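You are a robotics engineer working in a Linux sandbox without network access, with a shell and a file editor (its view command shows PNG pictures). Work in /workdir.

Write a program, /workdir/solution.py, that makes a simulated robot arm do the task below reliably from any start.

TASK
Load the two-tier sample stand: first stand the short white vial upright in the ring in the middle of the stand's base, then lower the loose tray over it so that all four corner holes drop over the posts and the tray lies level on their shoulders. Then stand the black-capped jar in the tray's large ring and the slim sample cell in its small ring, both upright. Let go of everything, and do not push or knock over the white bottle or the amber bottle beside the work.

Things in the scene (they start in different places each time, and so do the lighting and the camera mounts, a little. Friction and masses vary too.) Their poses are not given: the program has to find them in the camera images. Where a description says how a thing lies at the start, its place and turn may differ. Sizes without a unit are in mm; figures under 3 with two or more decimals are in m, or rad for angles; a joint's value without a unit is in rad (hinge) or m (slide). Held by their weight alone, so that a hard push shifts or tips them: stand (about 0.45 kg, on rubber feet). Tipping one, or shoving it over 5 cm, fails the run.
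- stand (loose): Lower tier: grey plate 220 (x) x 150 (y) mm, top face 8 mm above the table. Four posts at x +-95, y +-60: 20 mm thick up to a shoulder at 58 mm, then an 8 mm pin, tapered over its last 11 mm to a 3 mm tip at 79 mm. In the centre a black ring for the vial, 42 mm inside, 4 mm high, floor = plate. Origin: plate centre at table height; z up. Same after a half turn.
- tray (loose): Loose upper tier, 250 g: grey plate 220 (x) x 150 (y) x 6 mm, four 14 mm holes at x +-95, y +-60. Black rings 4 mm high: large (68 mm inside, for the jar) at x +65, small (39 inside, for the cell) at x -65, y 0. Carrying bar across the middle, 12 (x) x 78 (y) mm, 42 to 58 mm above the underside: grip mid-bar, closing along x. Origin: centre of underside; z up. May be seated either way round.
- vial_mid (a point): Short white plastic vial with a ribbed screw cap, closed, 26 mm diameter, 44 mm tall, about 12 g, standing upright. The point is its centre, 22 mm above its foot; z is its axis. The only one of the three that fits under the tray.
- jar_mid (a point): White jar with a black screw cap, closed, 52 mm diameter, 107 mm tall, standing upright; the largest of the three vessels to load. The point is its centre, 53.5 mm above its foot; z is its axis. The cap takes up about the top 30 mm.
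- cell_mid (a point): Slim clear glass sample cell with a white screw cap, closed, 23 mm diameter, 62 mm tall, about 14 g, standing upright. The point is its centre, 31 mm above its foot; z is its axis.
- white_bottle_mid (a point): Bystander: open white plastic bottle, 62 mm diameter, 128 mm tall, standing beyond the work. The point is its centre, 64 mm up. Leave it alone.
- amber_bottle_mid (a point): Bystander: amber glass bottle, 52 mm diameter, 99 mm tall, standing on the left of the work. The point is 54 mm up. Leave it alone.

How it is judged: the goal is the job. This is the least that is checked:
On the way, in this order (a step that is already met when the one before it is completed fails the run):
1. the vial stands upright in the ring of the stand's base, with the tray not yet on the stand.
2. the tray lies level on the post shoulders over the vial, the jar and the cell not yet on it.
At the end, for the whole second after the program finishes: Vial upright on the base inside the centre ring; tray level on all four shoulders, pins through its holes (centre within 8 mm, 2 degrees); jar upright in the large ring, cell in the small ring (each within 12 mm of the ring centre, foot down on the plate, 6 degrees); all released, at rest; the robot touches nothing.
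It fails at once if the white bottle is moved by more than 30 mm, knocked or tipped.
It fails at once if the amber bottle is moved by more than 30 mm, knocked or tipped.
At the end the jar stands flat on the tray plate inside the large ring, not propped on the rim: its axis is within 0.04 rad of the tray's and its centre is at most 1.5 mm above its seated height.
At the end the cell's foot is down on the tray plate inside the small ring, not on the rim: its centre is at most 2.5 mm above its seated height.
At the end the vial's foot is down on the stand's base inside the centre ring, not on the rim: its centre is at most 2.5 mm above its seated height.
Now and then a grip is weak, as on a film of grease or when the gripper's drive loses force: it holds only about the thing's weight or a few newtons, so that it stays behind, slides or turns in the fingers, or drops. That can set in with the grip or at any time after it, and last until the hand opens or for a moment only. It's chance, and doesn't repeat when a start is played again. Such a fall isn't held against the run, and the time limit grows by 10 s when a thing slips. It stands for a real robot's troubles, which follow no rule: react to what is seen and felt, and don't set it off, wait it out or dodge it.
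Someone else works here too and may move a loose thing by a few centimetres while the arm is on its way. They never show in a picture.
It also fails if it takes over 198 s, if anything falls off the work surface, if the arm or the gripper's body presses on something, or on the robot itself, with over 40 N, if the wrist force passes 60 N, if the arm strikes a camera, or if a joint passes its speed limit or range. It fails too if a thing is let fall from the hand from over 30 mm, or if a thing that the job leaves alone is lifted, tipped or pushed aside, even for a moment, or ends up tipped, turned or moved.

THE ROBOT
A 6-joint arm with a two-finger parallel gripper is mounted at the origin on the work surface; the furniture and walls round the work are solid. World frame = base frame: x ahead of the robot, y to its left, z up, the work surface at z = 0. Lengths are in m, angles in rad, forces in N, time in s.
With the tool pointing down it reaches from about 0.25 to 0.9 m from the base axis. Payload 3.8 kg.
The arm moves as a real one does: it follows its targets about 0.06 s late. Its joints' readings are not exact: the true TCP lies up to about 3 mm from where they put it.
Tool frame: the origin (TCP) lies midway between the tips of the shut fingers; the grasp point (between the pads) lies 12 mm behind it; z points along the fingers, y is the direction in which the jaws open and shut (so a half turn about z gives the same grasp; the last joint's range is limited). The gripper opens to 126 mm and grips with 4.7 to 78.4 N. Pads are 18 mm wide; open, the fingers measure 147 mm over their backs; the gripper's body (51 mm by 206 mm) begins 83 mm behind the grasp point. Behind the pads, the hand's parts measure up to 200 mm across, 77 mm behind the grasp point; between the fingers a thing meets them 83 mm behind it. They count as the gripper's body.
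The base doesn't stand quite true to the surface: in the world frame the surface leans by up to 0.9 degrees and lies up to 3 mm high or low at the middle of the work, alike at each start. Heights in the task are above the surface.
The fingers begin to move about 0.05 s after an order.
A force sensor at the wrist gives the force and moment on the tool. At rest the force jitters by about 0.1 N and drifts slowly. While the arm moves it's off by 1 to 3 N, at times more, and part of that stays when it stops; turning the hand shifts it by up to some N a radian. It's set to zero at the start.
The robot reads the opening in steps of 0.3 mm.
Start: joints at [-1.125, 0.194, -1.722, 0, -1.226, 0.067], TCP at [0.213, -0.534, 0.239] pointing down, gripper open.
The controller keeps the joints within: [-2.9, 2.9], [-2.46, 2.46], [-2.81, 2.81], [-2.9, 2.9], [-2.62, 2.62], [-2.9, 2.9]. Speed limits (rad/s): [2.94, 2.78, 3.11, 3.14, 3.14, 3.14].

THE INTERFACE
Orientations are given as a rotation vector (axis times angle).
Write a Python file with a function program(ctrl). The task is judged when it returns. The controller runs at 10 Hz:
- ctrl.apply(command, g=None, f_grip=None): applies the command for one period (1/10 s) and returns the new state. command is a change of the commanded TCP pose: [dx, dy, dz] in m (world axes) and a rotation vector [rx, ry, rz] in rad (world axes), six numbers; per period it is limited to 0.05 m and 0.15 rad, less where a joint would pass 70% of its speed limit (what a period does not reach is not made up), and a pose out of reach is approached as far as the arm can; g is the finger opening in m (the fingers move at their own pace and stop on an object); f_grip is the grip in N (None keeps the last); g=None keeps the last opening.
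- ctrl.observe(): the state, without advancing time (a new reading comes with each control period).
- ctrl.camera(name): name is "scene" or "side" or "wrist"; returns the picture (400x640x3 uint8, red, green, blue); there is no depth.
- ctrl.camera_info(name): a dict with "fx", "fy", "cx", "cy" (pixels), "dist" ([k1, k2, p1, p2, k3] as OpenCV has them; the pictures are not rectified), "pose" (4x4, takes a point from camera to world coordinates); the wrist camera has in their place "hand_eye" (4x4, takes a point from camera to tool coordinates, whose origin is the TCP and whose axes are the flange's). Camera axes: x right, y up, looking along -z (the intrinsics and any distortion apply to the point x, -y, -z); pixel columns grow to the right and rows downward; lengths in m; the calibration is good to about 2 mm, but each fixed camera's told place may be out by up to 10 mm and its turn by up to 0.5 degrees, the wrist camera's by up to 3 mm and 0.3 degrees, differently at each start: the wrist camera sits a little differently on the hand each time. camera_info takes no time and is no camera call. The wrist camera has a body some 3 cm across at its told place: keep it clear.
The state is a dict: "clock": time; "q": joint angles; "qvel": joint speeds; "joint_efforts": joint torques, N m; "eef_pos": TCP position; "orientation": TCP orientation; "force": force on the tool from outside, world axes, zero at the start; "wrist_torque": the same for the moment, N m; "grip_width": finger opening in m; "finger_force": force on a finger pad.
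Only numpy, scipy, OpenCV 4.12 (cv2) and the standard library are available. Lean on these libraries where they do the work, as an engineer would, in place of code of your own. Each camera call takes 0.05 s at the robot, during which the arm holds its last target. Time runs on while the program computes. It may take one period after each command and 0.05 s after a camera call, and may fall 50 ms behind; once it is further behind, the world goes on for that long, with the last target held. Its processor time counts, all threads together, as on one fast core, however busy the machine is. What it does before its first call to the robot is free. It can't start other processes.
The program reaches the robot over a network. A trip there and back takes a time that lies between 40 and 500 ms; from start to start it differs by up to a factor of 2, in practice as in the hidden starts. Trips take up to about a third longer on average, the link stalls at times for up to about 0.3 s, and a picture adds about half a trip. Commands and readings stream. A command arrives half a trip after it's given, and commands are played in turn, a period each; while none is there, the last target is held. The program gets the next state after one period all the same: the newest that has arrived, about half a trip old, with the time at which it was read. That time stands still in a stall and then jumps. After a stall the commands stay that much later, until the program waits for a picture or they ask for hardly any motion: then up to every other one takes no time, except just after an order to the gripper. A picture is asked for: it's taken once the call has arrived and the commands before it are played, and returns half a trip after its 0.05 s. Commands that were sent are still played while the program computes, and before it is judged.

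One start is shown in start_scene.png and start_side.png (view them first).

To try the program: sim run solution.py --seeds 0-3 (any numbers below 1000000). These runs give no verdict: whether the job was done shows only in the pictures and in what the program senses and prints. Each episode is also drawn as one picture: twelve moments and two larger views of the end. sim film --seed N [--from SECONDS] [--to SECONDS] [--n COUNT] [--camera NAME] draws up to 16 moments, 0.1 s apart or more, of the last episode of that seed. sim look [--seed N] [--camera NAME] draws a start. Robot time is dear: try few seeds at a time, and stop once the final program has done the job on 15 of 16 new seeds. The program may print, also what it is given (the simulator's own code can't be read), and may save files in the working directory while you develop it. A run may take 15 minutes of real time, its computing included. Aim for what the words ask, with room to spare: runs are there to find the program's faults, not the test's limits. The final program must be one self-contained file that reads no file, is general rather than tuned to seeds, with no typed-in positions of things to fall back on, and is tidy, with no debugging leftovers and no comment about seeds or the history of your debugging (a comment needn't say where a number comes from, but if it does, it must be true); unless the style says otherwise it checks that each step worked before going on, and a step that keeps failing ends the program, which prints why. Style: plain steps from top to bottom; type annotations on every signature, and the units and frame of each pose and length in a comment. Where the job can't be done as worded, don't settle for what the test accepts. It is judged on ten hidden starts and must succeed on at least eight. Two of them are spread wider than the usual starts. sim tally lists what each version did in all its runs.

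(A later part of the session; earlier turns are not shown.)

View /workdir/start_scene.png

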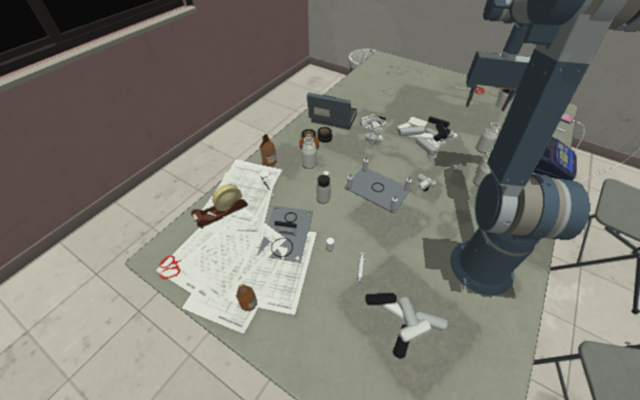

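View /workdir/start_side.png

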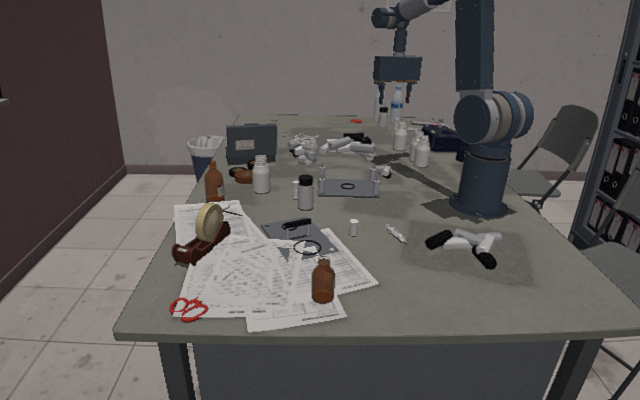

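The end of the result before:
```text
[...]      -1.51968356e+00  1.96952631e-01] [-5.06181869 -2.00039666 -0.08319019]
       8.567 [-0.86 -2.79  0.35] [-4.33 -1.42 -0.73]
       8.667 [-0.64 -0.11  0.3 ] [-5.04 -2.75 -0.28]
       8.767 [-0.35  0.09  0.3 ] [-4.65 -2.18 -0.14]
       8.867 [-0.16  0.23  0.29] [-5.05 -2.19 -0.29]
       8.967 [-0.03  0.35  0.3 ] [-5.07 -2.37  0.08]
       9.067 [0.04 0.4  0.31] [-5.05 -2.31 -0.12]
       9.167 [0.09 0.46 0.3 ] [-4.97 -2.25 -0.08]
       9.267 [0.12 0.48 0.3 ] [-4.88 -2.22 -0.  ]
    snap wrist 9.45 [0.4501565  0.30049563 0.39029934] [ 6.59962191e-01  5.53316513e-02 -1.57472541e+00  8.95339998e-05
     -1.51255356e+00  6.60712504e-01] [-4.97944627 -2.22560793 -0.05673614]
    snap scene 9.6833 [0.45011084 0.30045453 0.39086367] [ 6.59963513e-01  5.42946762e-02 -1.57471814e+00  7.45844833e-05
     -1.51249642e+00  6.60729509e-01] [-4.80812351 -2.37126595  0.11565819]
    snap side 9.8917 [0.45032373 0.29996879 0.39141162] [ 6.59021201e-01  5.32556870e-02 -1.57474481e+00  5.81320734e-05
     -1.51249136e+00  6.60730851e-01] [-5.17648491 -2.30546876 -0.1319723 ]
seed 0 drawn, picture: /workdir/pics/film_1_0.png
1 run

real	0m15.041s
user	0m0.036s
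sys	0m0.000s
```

```bash
cd /workdir; python3 -c "
import cv2,numpy as np,pickle
r=pickle.load(open('dev/probe.pkl','rb'))
ims=[x[1][...,::-1] for x in r[3:]]+[r[1][1][...,::-1]]
cv2.imwrite('dev/t.png',np.vstack([np.hstack(ims[i:i+3]) for i in (0,3)]))"
```

View /workdir/dev/t.png

View /workdir/pics/film_1_0.png

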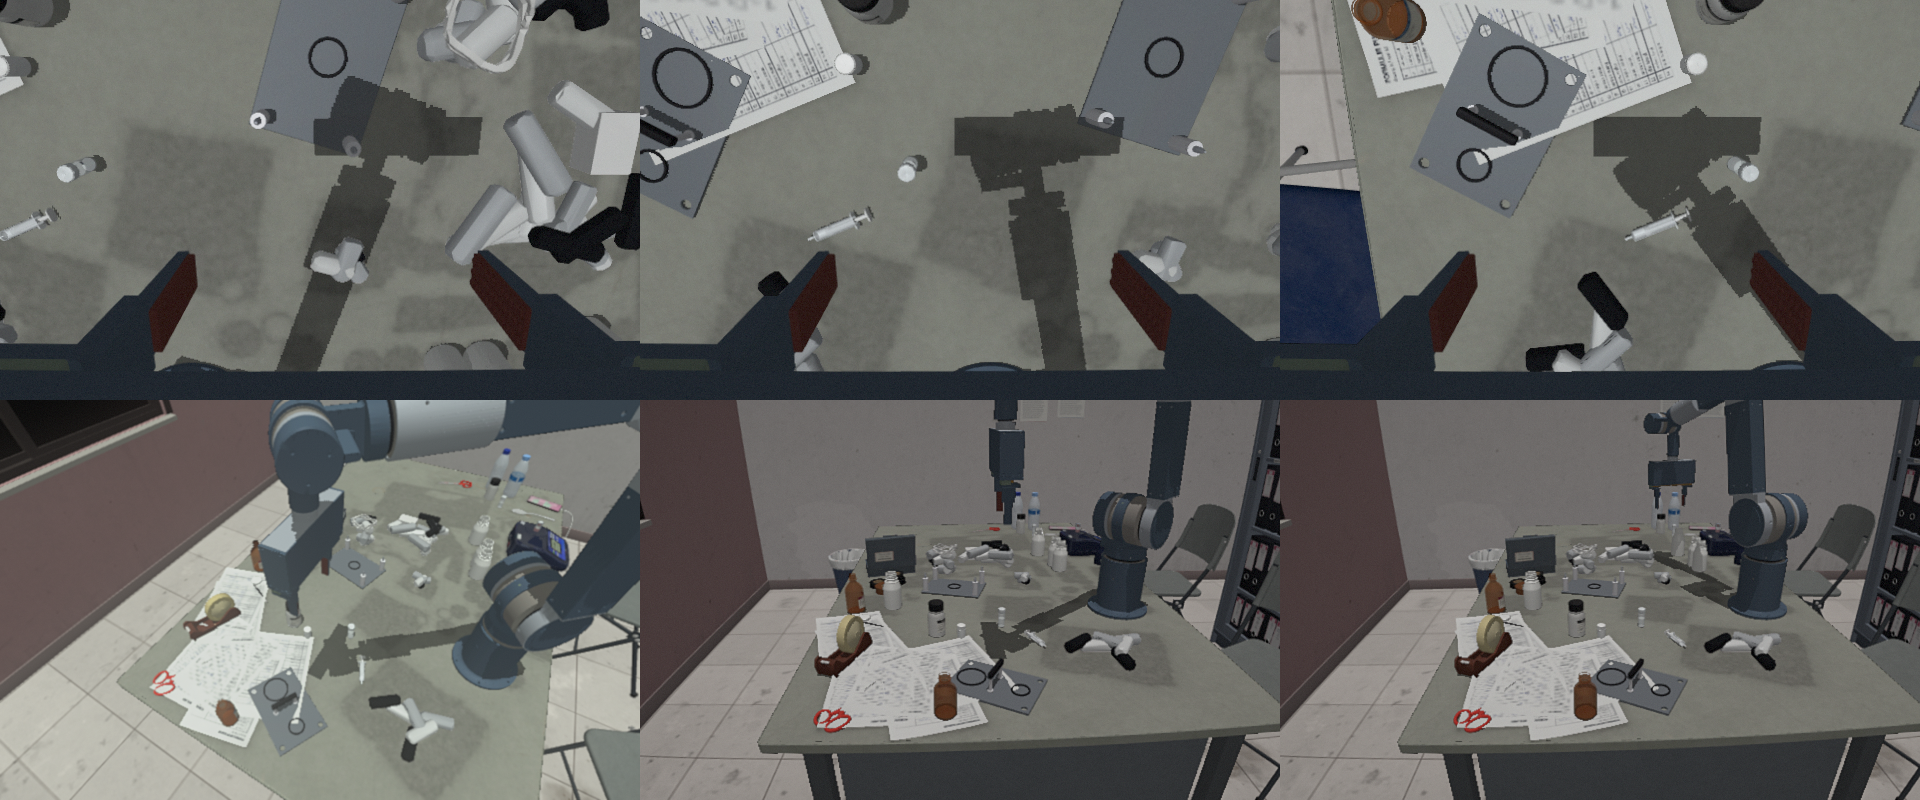

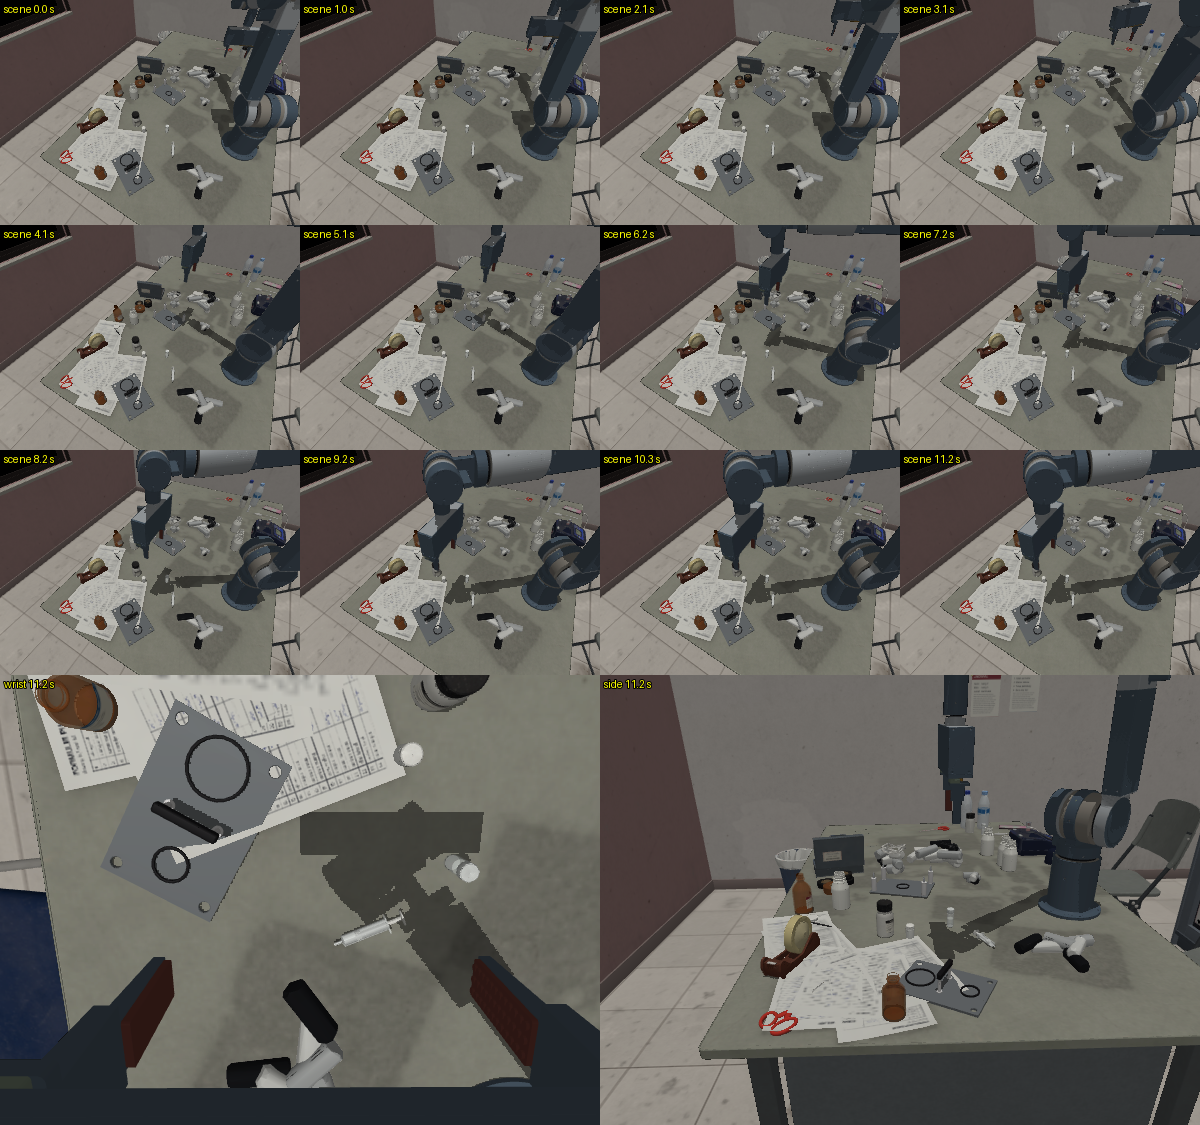

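```bash
cd /workdir; cat > dev/probe2.py <<'E'
import numpy as np, pickle, cv2, os, time
from scipy.spatial.transform import Rotation as Rot
CLOSE=False
def program(ctrl):
    s=ctrl.observe()
    p=np.array(s['eef_pos']); R=Rot.from_rotvec(s['orientation'])
    rec=[]
    def snap(n):
        t=ctrl.observe()['clock']; im=ctrl.camera(n); st=ctrl.observe(); rec.append((n,im,st,ctrl.camera_info(n))); print('snap',n,t,st['clock'],np.round(st['eef_pos']-p,4),np.round(st['q'],2))
    def tool(yaw,tilt=0): return Rot.from_euler('ZYX',[yaw,-tilt,np.pi])
    def move(pt,Rt,v=0.45):
        nonlocal p,R
        pt=np.array(pt);d=pt-p; w=(Rt*R.inv()).as_rotvec()
        n=int(max(np.linalg.norm(d)/v*10*1.5,np.linalg.norm(w)/0.13*1.5,5))+1
        u=np.linspace(0,1,n+1); u=3*u**2-2*u**3
        for a in np.diff(u): s=ctrl.apply(np.r_[d*a,w*a])
        p,R=pt,Rt
        for i in range(3): s=ctrl.apply(np.zeros(6))
    snap('wrist');snap('scene');snap('side')
    move(p+[0,0,.12],R)
    for y in (-.22,-.02,.18,.38):
        move([.52,y,.38],tool(0,.28)); snap('wrist')
    if CLOSE:
        for P,yaw in (((.52,.42,.16),0),((.52,.42,.16),1.5),((.52,.42,.16),3),((.52,.42,.16),-1.2),((.56,.2,.2),0),((.56,.2,.13),0),((.43,.1,.2),0),((.43,.1,.1),0),((.43,.1,.2),0),((.66,.15,.2),0),((.55,-.2,.2),0),((.55,-.2,.16),1.5),((.55,-.2,.16),-1.5),((.55,-.2,.16),-3),((.55,-.2,.10),-1.8)):
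            move(P,tool(yaw)); snap('wrist')
    key='%.3f'%ctrl.camera_info('wrist')['fx']
    print(key)
    pickle.dump(rec,open(f'dev/sv_{key}.pkl','wb'))
E
sed 's/CLOSE=False/CLOSE=True/' dev/probe2.py > dev/probe3.py; sim run dev/probe3.py --seeds 0;  sim run dev/probe2.py --seeds 1-7 | grep -v snap
```

```text
seed 0: ran (37.46 s)
  peaks (forces smoothed over 0.04 s; joint_speed as a share of its limit): {'wrist_N': 3.09, 'joint_speed': 0.7}
  printed:
    snap wrist 0.0 0.15 [ 0.0002 -0.0005  0.0005] [-1.12  0.19 -1.72  0.   -1.23  0.07]
    snap scene 0.15 0.35 [ 0.0002 -0.0005  0.0005] [-1.12  0.19 -1.72  0.   -1.23  0.07]
    snap side 0.35 0.55 [ 0.0002 -0.0005  0.0005] [-1.12  0.19 -1.72  0.   -1.23  0.07]
    snap wrist 3.25 3.4583 [0.     0.0006 0.0007] [-0.4  -0.08 -1.74  0.11 -1.22 -0.43]
    snap wrist 4.4583 4.675 [0.0007 0.0005 0.0008] [ 0.04 -0.2  -1.86 -0.01 -1.2   0.05]
    snap wrist 5.675 5.8833 [-0.0001 -0.0004  0.0014] [ 0.48 -0.12 -1.81 -0.14 -1.21  0.52]
    snap wrist 6.8833 7.0833 [0.0013 0.0002 0.0012] [ 0.8   0.12 -1.57 -0.21 -1.26  0.84]
    snap wrist 8.1833 8.3917 [-0.0011 -0.0008 -0.001 ] [ 0.74  0.45 -1.56 -0.   -1.14  0.74]
    snap wrist 10.4917 10.7083 [ 0.0007 -0.0003  0.0011] [ 0.74  0.45 -1.56  0.   -1.14 -0.76]
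    snap wrist 12.8083 13.0167 [ 0.0009 -0.0001  0.002 ] [ 0.74  0.45 -1.55  0.   -1.14 -2.26]
    snap wrist 15.8167 16.025 [-0.1774  0.0791 -0.0856] [ 1.2   0.26 -2.18 -0.76 -0.49 -2.89]
    snap wrist 17.725 17.9417 [-0.1996  0.114  -0.0792] [ 0.28 -0.02 -2.36 -2.49  0.75 -2.89]
    snap wrist 18.8417 19.0417 [-0.2022  0.1266 -0.0633] [ 0.34  0.1  -2.37 -2.45  0.62 -2.89]
    snap wrist 19.9417 20.15 [-0.2033  0.1273 -0.064 ] [ 0.11 -0.49 -2.64 -2.64  0.99 -2.86]
    snap wrist 21.05 21.2583 [-0.2105  0.1434 -0.0463] [ 0.25 -0.27 -2.72 -2.53  0.66 -2.89]
    snap wrist 22.1583 22.3667 [-0.2118  0.1437 -0.0471] [ 0.23 -0.53 -2.61 -2.7   0.99 -2.67]
    snap wrist 23.4667 23.6833 [-0.2108  0.1432 -0.0463] [ 0.22  0.08 -2.13 -2.66  0.87 -2.75]
    snap wrist 25.2833 25.4917 [-0.2     0.2579 -0.0087] [-0.26 -0.28 -2.32 -2.9   1.16 -2.89]
    snap wrist 27.5917 27.8833 [-0.3298  0.6261  0.0394] [ 0.79  0.07 -1.99 -2.9   1.19 -2.89]
    snap wrist 31.6833 31.8917 [-0.2459  0.555  -0.0219] [ 0.64 -0.25 -2.49 -2.9   0.44 -0.22]
    snap wrist 33.9917 34.2 [-0.1488  0.4358 -0.0884] [ 0.51 -0.1  -2.69 -2.14 -0.12  0.08]
    snap wrist 35.9 36.1083 [-0.1527  0.4577 -0.0412] [ 0.26  0.   -2.62 -1.71  0.37 -1.12]
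    424.165
seed 0 drawn, picture: /workdir/pics/film_2_0.png
1 run
seed 1: ran (8.58 s)
  peaks (forces smoothed over 0.04 s; joint_speed as a share of its limit): {'wrist_N': 2.55, 'joint_speed': 0.33}
  printed:
    424.165
seed 2: ran (8.52 s)
  peaks (forces smoothed over 0.04 s; joint_speed as a share of its limit): {'wrist_N': 2.55, 'joint_speed': 0.33}
  printed:
    424.165
seed 3: ran (8.55 s)
  peaks (forces smoothed over 0.04 s; joint_speed as a share of its limit): {'wrist_N': 2.54, 'joint_speed': 0.33}
  printed:
    424.165
seed 4: ran (8.64 s)
  peaks (forces smoothed over 0.04 s; joint_speed as a share of its limit): {'wrist_N': 5.15, 'joint_speed': 0.33}
  printed:
    424.165
seed 5: ran (8.93 s)
  peaks (forces smoothed over 0.04 s; joint_speed as a share of its limit): {'wrist_N': 2.52, 'joint_speed': 0.34}
  printed:
    424.165
seed 6: ran (8.77 s)
  peaks (forces smoothed over 0.04 s; joint_speed as a share of its limit): {'wrist_N': 2.54, 'joint_speed': 0.33}
  printed:
    424.165
seed 7: ran (8.67 s)
  peaks (forces smoothed over 0.04 s; joint_speed as a share of its limit): {'wrist_N': 2.54, 'joint_speed': 0.33}
  printed:
    424.165
seed 1 drawn, picture: /workdir/pics/film_9_1.png
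seed 2 drawn, picture: /workdir/pics/film_9_2.png
seed 3 drawn, picture: /workdir/pics/film_9_3.png
seed 4 drawn, picture: /workdir/pics/film_9_4.png
seed 5 drawn, picture: /workdir/pics/film_9_5.png
seed 6 drawn, picture: /workdir/pics/film_9_6.png
seed 7 drawn, picture: /workdir/pics/film_9_7.png
7 run
```

```bash
cd /workdir; mv dev/sv_424.165.pkl dev/sv_7.pkl; python3 - <<'E'
s=open('dev/probe2.py').read()
s=s.replace("key='%.3f'%ctrl.camera_info('wrist')['fx']","key='%d'%abs(ctrl.camera_info('scene')['pose'][0,3]*1e6)")
s=s.replace("((.52,.42,.16),3),((.52,.42,.16),-1.2)","((.52,.42,.16),3),((.52,.42,.16),1),((.52,.42,.16),-1.2)").replace("((.55,-.2,.16),1.5),","((.55,-.2,.16),1.5),((.55,-.2,.16),0),")
open('dev/probe2.py','w').write(s); open('dev/probe3.py','w').write(s.replace('CLOSE=False','CLOSE=True'))
E
sim run dev/probe3.py --seeds 0;  sim run dev/probe2.py --seeds 1,4,5,6,10,11 | grep -v snap; ls dev
```

```text
seed 0: ran (41.07 s)
  peaks (forces smoothed over 0.04 s; joint_speed as a share of its limit): {'wrist_N': 3.05, 'joint_speed': 0.52}
  printed:
    snap wrist 0.0 0.15 [ 0.0002 -0.0005  0.0005] [-1.12  0.19 -1.72  0.   -1.23  0.07]
    snap scene 0.15 0.35 [ 0.0002 -0.0005  0.0005] [-1.12  0.19 -1.72  0.   -1.23  0.07]
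    snap side 0.35 0.55 [ 0.0002 -0.0005  0.0005] [-1.12  0.19 -1.72  0.   -1.23  0.07]
    snap wrist 3.25 3.4583 [0.     0.0006 0.0007] [-0.4  -0.08 -1.74  0.11 -1.22 -0.43]
    snap wrist 4.4583 4.675 [0.0007 0.0005 0.0008] [ 0.04 -0.2  -1.86 -0.01 -1.2   0.05]
    snap wrist 5.675 5.8833 [-0.0001 -0.0004  0.0014] [ 0.48 -0.12 -1.81 -0.14 -1.21  0.52]
    snap wrist 6.8833 7.0833 [0.0013 0.0002 0.0012] [ 0.8   0.12 -1.57 -0.21 -1.26  0.84]
    snap wrist 8.1833 8.3917 [-0.0011 -0.0008 -0.001 ] [ 0.74  0.45 -1.56 -0.   -1.14  0.74]
    snap wrist 10.4917 10.7083 [ 0.0007 -0.0003  0.0011] [ 0.74  0.45 -1.56  0.   -1.14 -0.76]
    snap wrist 12.8083 13.0167 [ 0.0009 -0.0001  0.002 ] [ 0.74  0.45 -1.55  0.   -1.14 -2.26]
    snap wrist 15.7167 15.925 [ 0.0006 -0.0003  0.0019] [ 0.74  0.45 -1.55  0.   -1.14 -0.26]
    snap wrist 18.825 19.05 [ 0.0003 -0.0006  0.0008] [ 0.74  0.45 -1.56  0.   -1.14  1.94]
    snap wrist 20.75 20.95 [0.0002 0.0006 0.0005] [ 0.41  0.26 -1.72 -0.   -1.16  0.41]
    snap wrist 21.85 22.05 [-0.0008 -0.001  -0.0003] [ 0.41  0.33 -1.78 -0.   -1.03  0.41]
    snap wrist 22.95 23.1583 [-0.0005 -0.0017 -0.0008] [ 0.31 -0.06 -2.07 -0.   -1.13  0.32]
    snap wrist 24.0583 24.2667 [ 0.0003 -0.0009 -0.0001] [ 0.31  0.08 -2.16 -0.   -0.9   0.32]
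    snap wrist 25.1667 25.375 [-0.0005 -0.0007  0.0013] [ 0.32 -0.06 -2.07 -0.   -1.13  0.32]
    snap wrist 26.475 26.6917 [0.0003 0.0004 0.0002] [ 0.28  0.43 -1.49 -0.   -1.21  0.28]
    snap wrist 28.2917 28.5833 [-0.001  -0.0023  0.0016] [-0.29  0.24 -1.74 -0.   -1.16 -0.28]
    snap wrist 30.6833 30.8917 [ 0.0004 -0.0009  0.0013] [-0.28  0.28 -1.77  0.   -1.08 -1.79]
    snap wrist 32.9917 33.2 [0.0002 0.0004 0.    ] [-0.28  0.28 -1.78  0.   -1.08 -0.28]
    snap wrist 35.3 35.5083 [0.0002 0.0001 0.0001] [-0.28  0.28 -1.78 -0.   -1.08  1.22]
    snap wrist 37.6083 37.8167 [-0.0006  0.0001  0.0001] [-0.28  0.28 -1.78 -0.   -1.08  2.72]
    snap wrist 39.5167 39.7167 [ 0.0006 -0.0002  0.0015] [-0.28  0.35 -1.82 -0.   -0.97  1.52]
    196780
seed 0 drawn, picture: /workdir/pics/film_10_0.png
1 run
seed 1: ran (8.58 s)
  peaks (forces smoothed over 0.04 s; joint_speed as a share of its limit): {'wrist_N': 2.55, 'joint_speed': 0.33}
  printed:
    214683
seed 4: ran (8.64 s)
  peaks (forces smoothed over 0.04 s; joint_speed as a share of its limit): {'wrist_N': 5.15, 'joint_speed': 0.33}
  printed:
    207733
seed 5: ran (8.93 s)
  peaks (forces smoothed over 0.04 s; joint_speed as a share of its limit): {'wrist_N': 2.52, 'joint_speed': 0.34}
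  printed:
    205592
seed 6: ran (8.77 s)
  peaks (forces smoothed over 0.04 s; joint_speed as a share of its limit): {'wrist_N': 2.54, 'joint_speed': 0.33}
  printed:
    215432
seed 10: ran (9.05 s)
  peaks (forces smoothed over 0.04 s; joint_speed as a share of its limit): {'wrist_N': 2.46, 'joint_speed': 0.34}
  printed:
    183564
seed 11: ran (8.9 s)
  peaks (forces smoothed over 0.04 s; joint_speed as a share of its limit): {'wrist_N': 2.54, 'joint_speed': 0.33}
  printed:
    183343
seed 1 drawn, picture: /workdir/pics/film_16_1.png
seed 4 drawn, picture: /workdir/pics/film_16_4.png
seed 5 drawn, picture: /workdir/pics/film_16_5.png
seed 6 drawn, picture: /workdir/pics/film_16_6.png
seed 10 drawn, picture: /workdir/pics/film_16_10.png
seed 11 drawn, picture: /workdir/pics/film_16_11.png
6 run
probe.pkl
probe.py
probe2.py
probe3.py
sv_183343.pkl
sv_183564.pkl
sv_196780.pkl
sv_205592.pkl
sv_207733.pkl
sv_214683.pkl
sv_215432.pkl
sv_7.pkl
t.png
```

```bash
cd /workdir/dev; mv sv_196780.pkl sv_0.pkl; mv sv_214683.pkl sv_1.pkl; mv sv_207733.pkl sv_4.pkl; mv sv_205592.pkl sv_5.pkl; mv sv_215432.pkl sv_6.pkl; mv sv_183564.pkl sv_10.pkl; mv sv_183343.pkl sv_11.pkl; python3 -c "
import cv2,numpy as np,pickle
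r=pickle.load(open('sv_0.pkl','rb'))
ims=[r[i][1][...,::-1] for i in (7,8,9,12,13,14,15,17,18,19,21,23)]
cv2.imwrite('t.png',np.vstack([np.hstack(ims[i:i+3]) for i in (0,3,6,9)]))
rows=[]
for s in (1,4,5,6,10,11):
  r=pickle.load(open(f'sv_{s}.pkl','rb'))
  rows.append(np.hstack([r[i][1][...,::-1] for i in (6,5,3)]))
cv2.imwrite('t2.png',np.vstack(rows[:3]));cv2.imwrite('t3.png',np.vstack(rows[3:]))
"
```

View /workdir/dev/t.png

View /workdir/dev/t2.png

View /workdir/dev/t3.png

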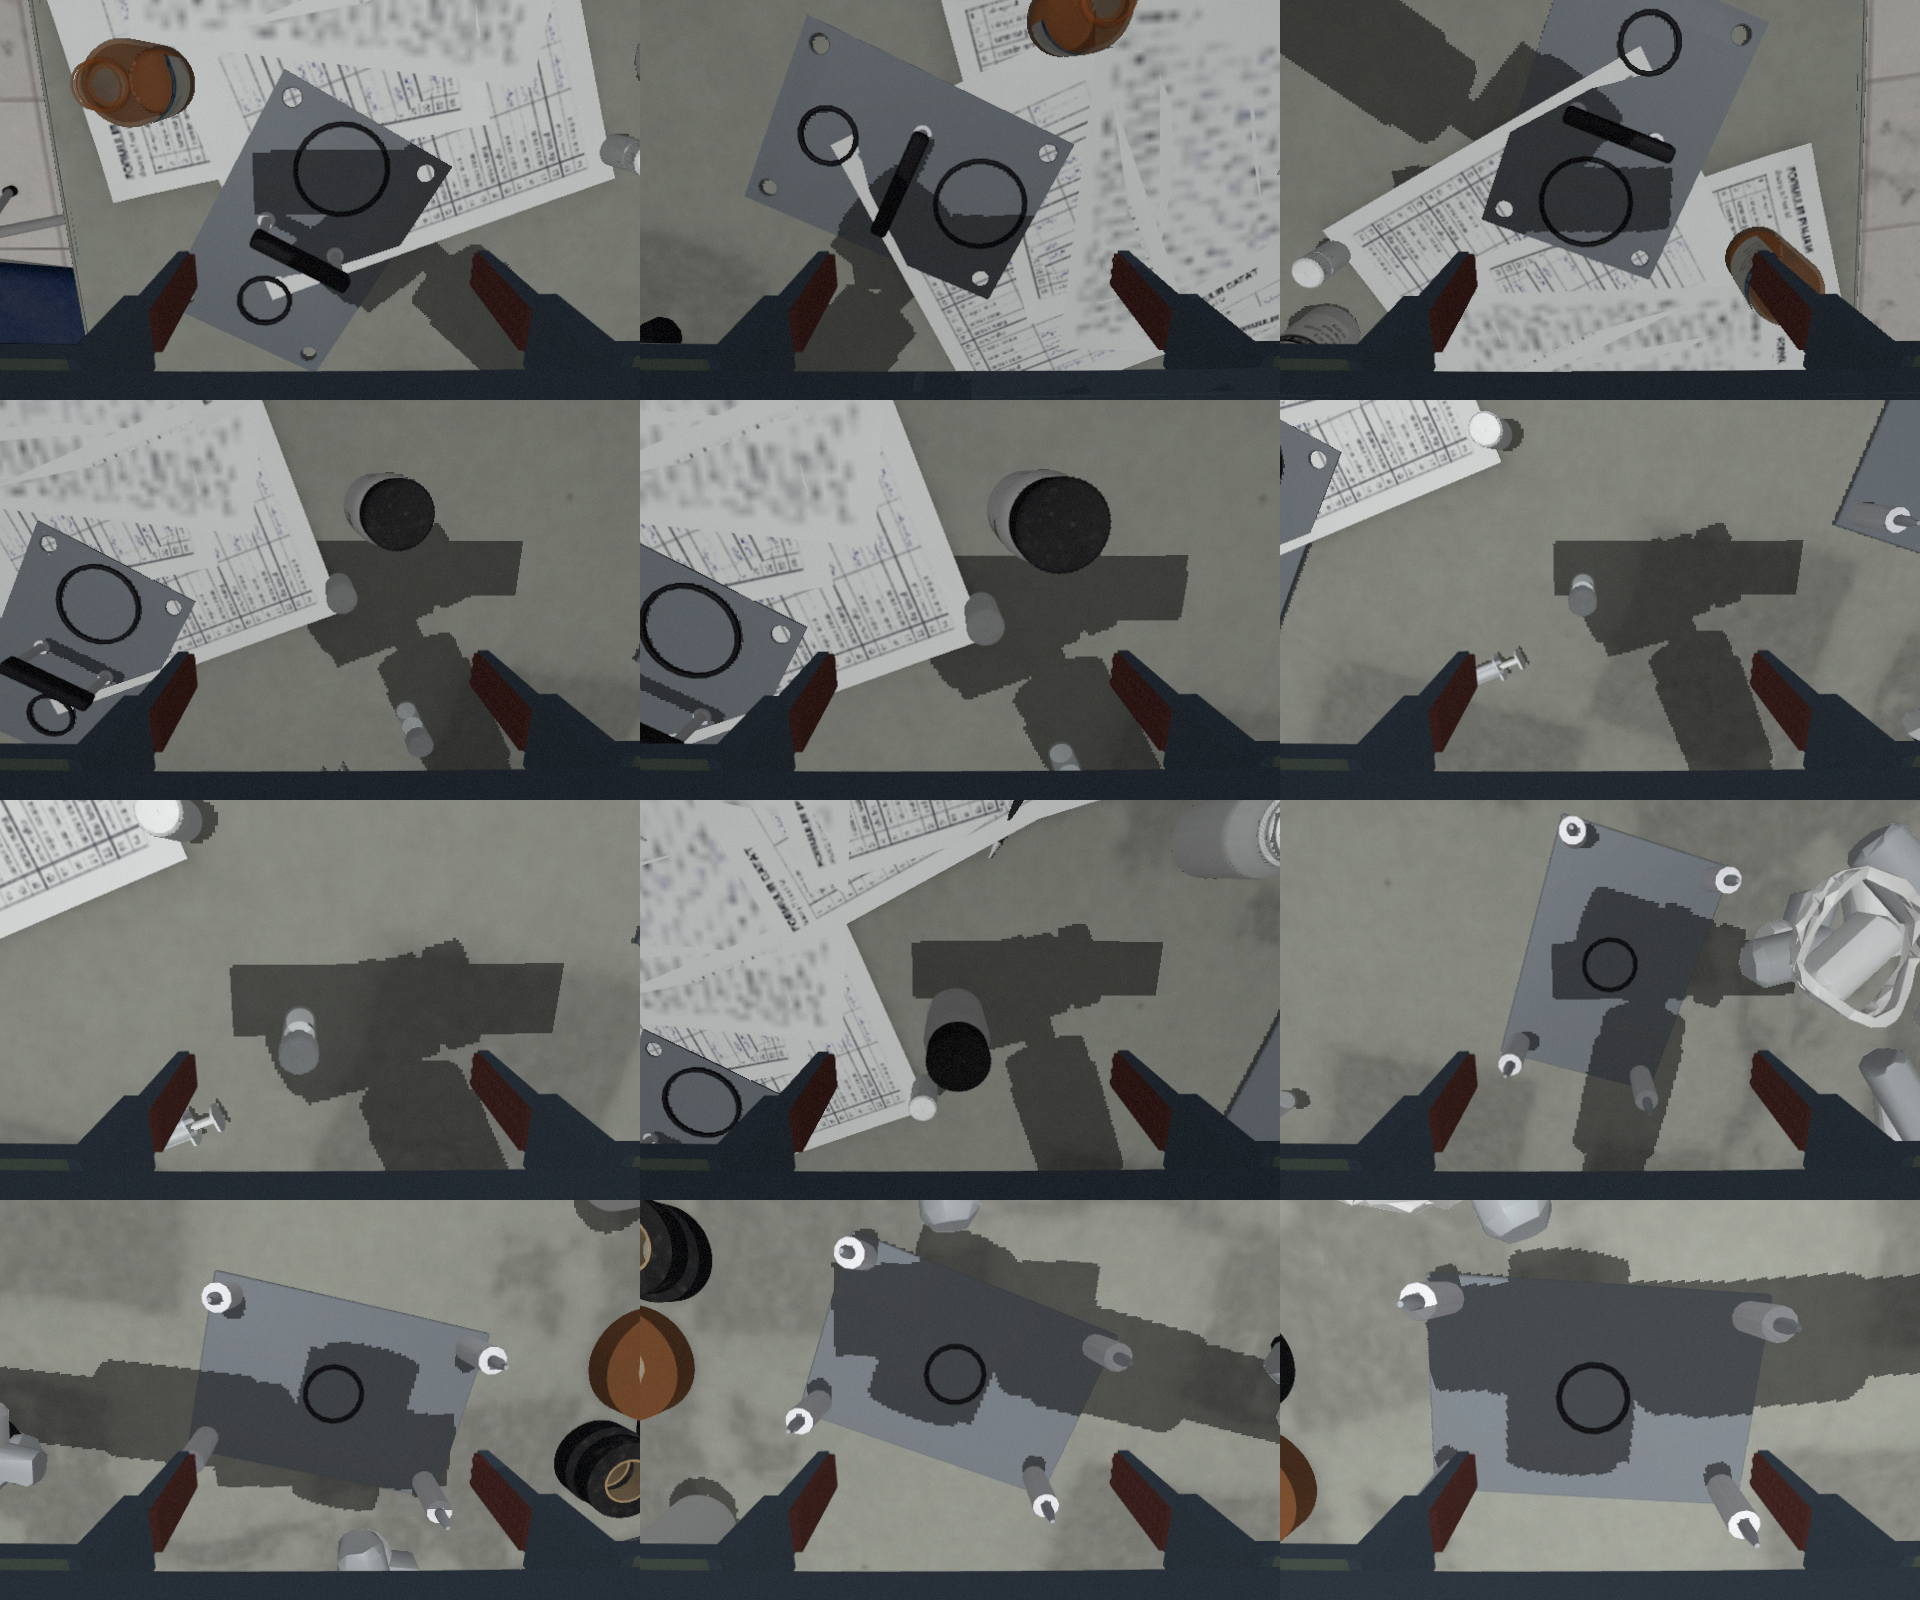

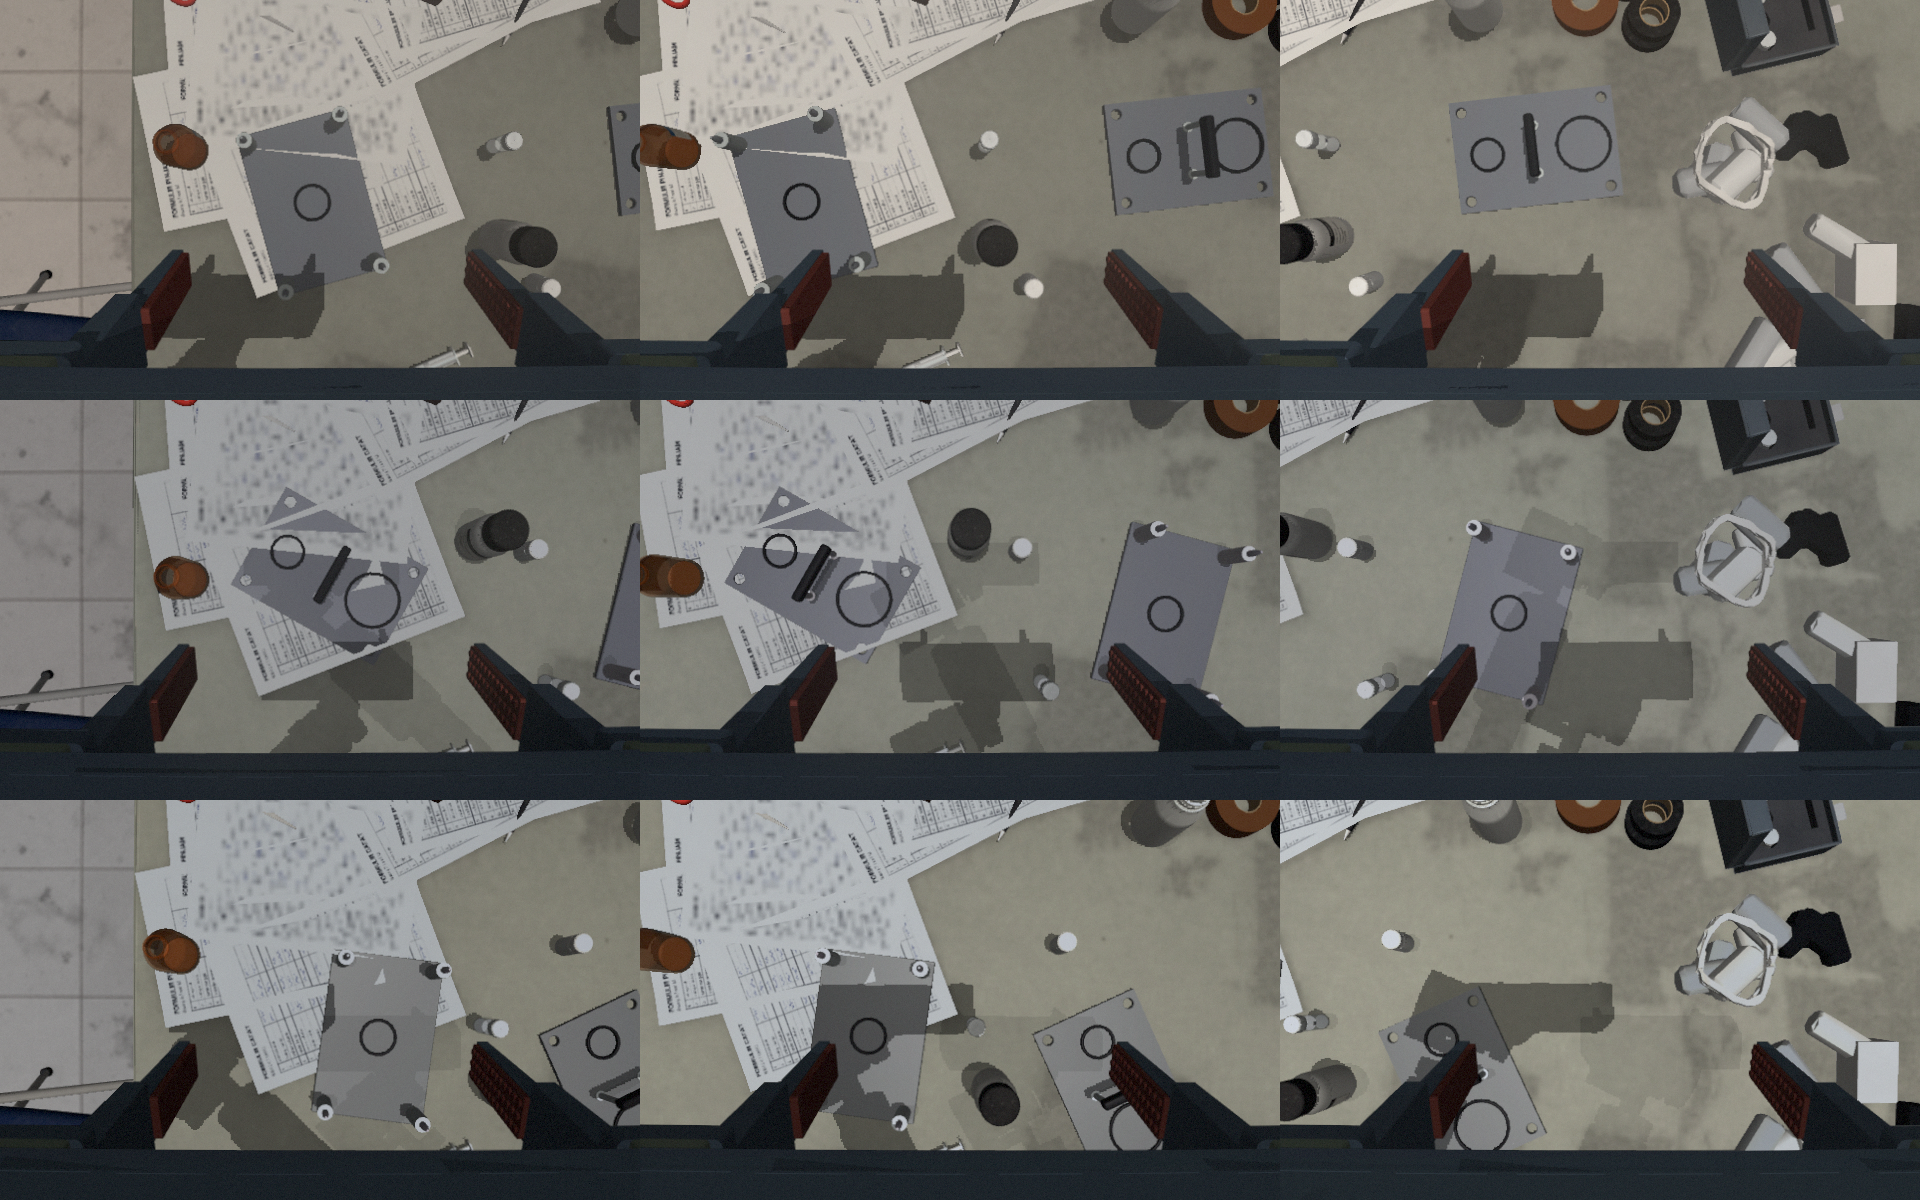

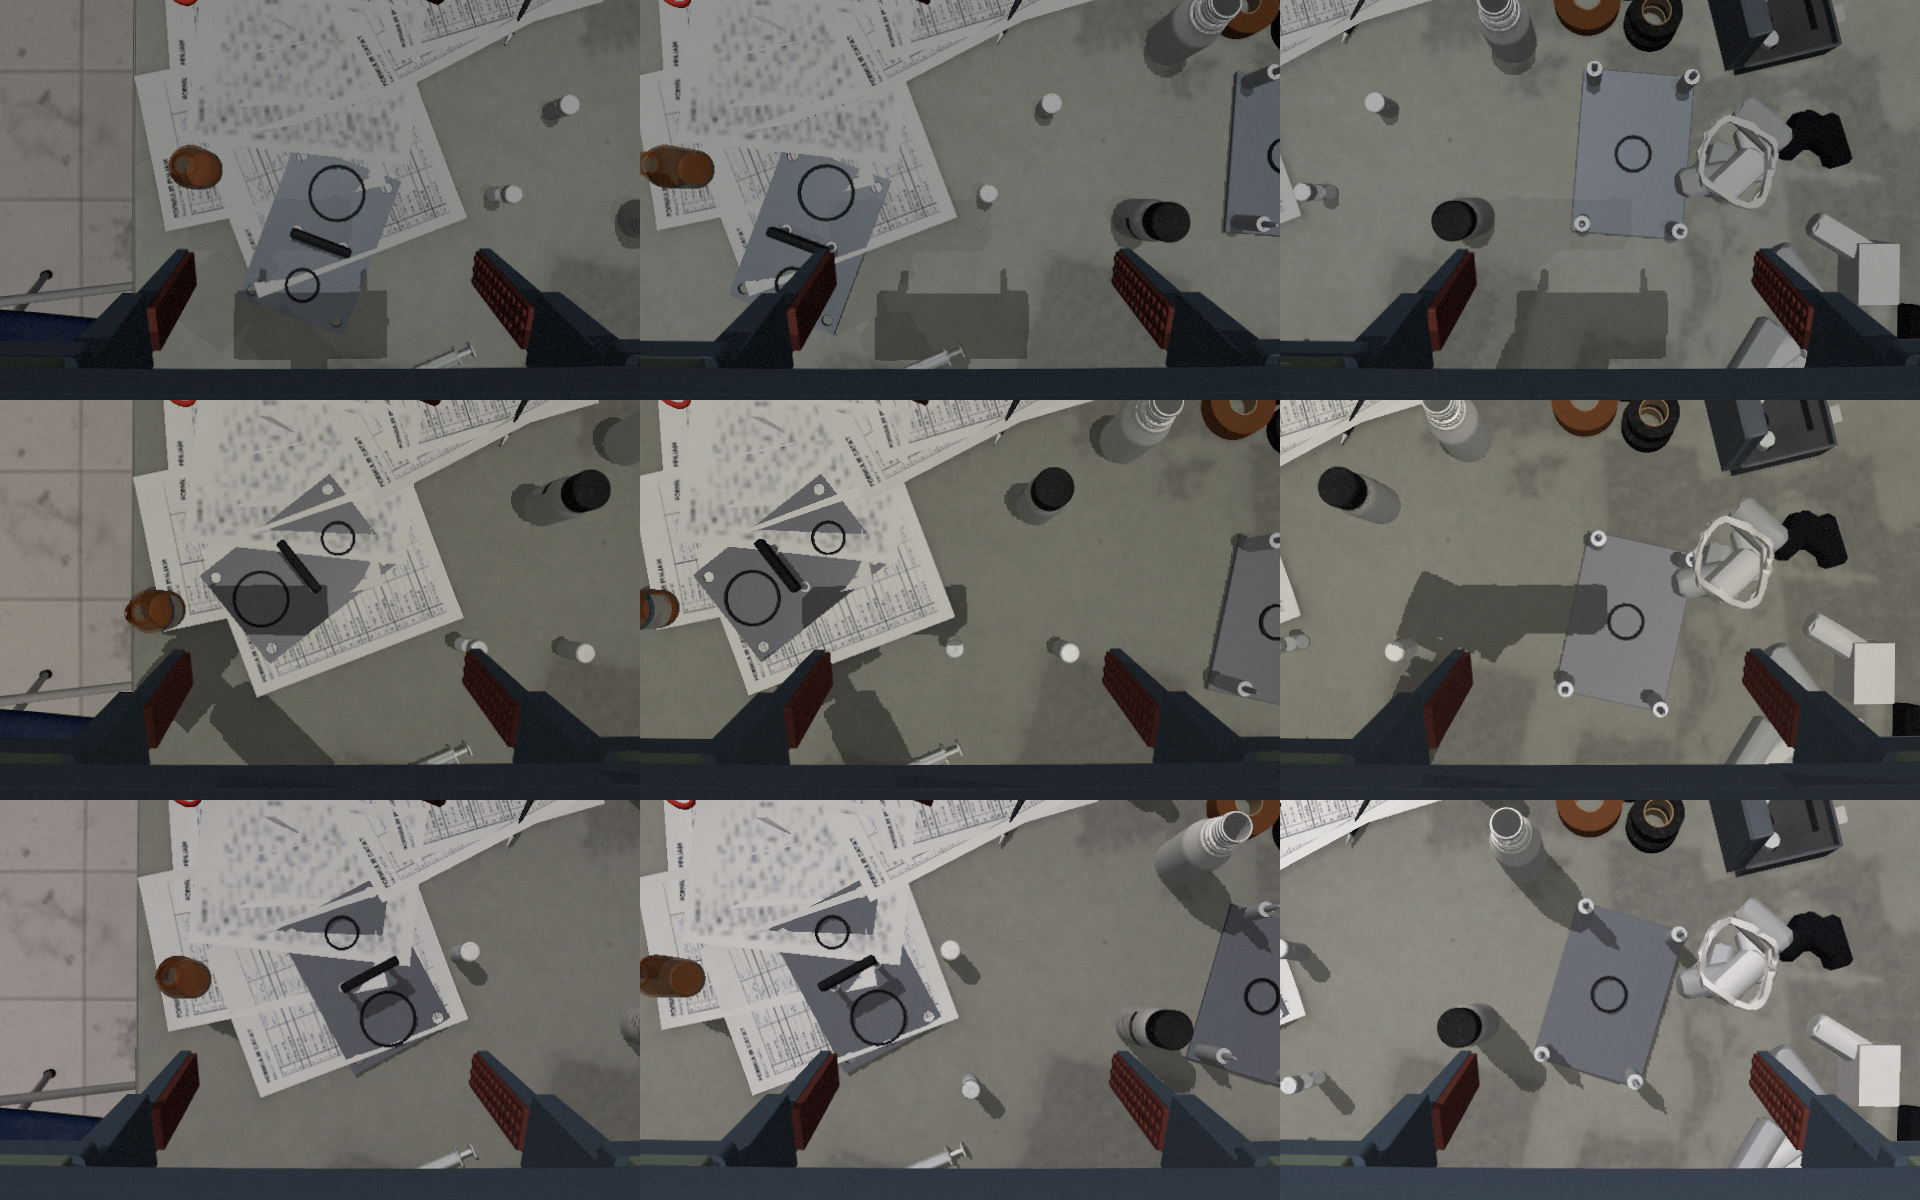

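```bash
cd /workdir/dev; python3 -c "
import cv2,numpy as np,pickle
r=pickle.load(open('sv_0.pkl','rb'))
def c(i,x,y,r=r,h=60,g=1.6):
  im=cv2.copyMakeBorder(r[i][1][...,::-1],99,99,99,99,0); return cv2.convertScaleAbs(cv2.resize(im[y-h+99:y+h+99,x-h+99:x+h+99],(480,480),interpolation=cv2.INTER_CUBIC),alpha=g)
r1=pickle.load(open('sv_1.pkl','rb'))
ims=[c(15,298,240),c(9,45,265),c(13,345,218),c(13,410,120,h=75),c(23,460,305),c(23,150,100),c(8,260,185,h=70),c(7,300,250,h=70),c(6,500,143,r1,40),c(3,35,243,r1,50),c(0,160,300,r1,70,2.5),c(0,500,300,r1,70,2.5)]
cv2.imwrite('t.png',np.vstack([np.hstack(ims[i:i+4]) for i in (0,4,8)]))
for s in (0,1,4,5,6,7,10,11):
  r=pickle.load(open(f'sv_{s}.pkl','rb')); print(r[0][3]['hand_eye'][:3,3], r[0][3]['hand_eye'][:3,2], r[0][3]['fx'],r[0][3]['cx'],r[0][3]['dist'][0])
"
```

View /workdir/dev/t.png

```text
[ 0.08372441 -0.00866406 -0.17815945] [ 2.80269948e-01 -1.55392147e-04 -9.59921211e-01] 424.16525517645397 312.91767933574 -0.027327199423100083
[ 0.08372476 -0.00866721 -0.17816021] [ 2.80269948e-01 -1.55392147e-04 -9.59921211e-01] 424.16525517645397 312.91767933574 -0.027327199423100083
[ 0.08372538 -0.00866801 -0.17816014] [ 2.80269948e-01 -1.55392147e-04 -9.59921211e-01] 424.16525517645397 312.91767933574 -0.027327199423100083
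[ 0.0837221  -0.008667   -0.17816145] [ 2.80269948e-01 -1.55392147e-04 -9.59921211e-01] 424.16525517645397 312.91767933574 -0.027327199423100083
[ 0.08372501 -0.00866665 -0.17815992] [ 2.80269948e-01 -1.55392147e-04 -9.59921211e-01] 424.16525517645397 312.91767933574 -0.027327199423100083
[ 0.08372501 -0.00866665 -0.17815992] [ 2.80269948e-01 -1.55392147e-04 -9.59921211e-01] 424.16525517645397 312.91767933574 -0.027327199423100083
[ 0.0837234  -0.00866571 -0.17816043] [ 2.80269948e-01 -1.55392147e-04 -9.59921211e-01] 424.16525517645397 312.91767933574 -0.027327199423100083
[ 0.08372382 -0.00867204 -0.17816212] [ 2.80269948e-01 -1.55392147e-04 -9.59921211e-01] 424.16525517645397 312.91767933574 -0.027327199423100083
```

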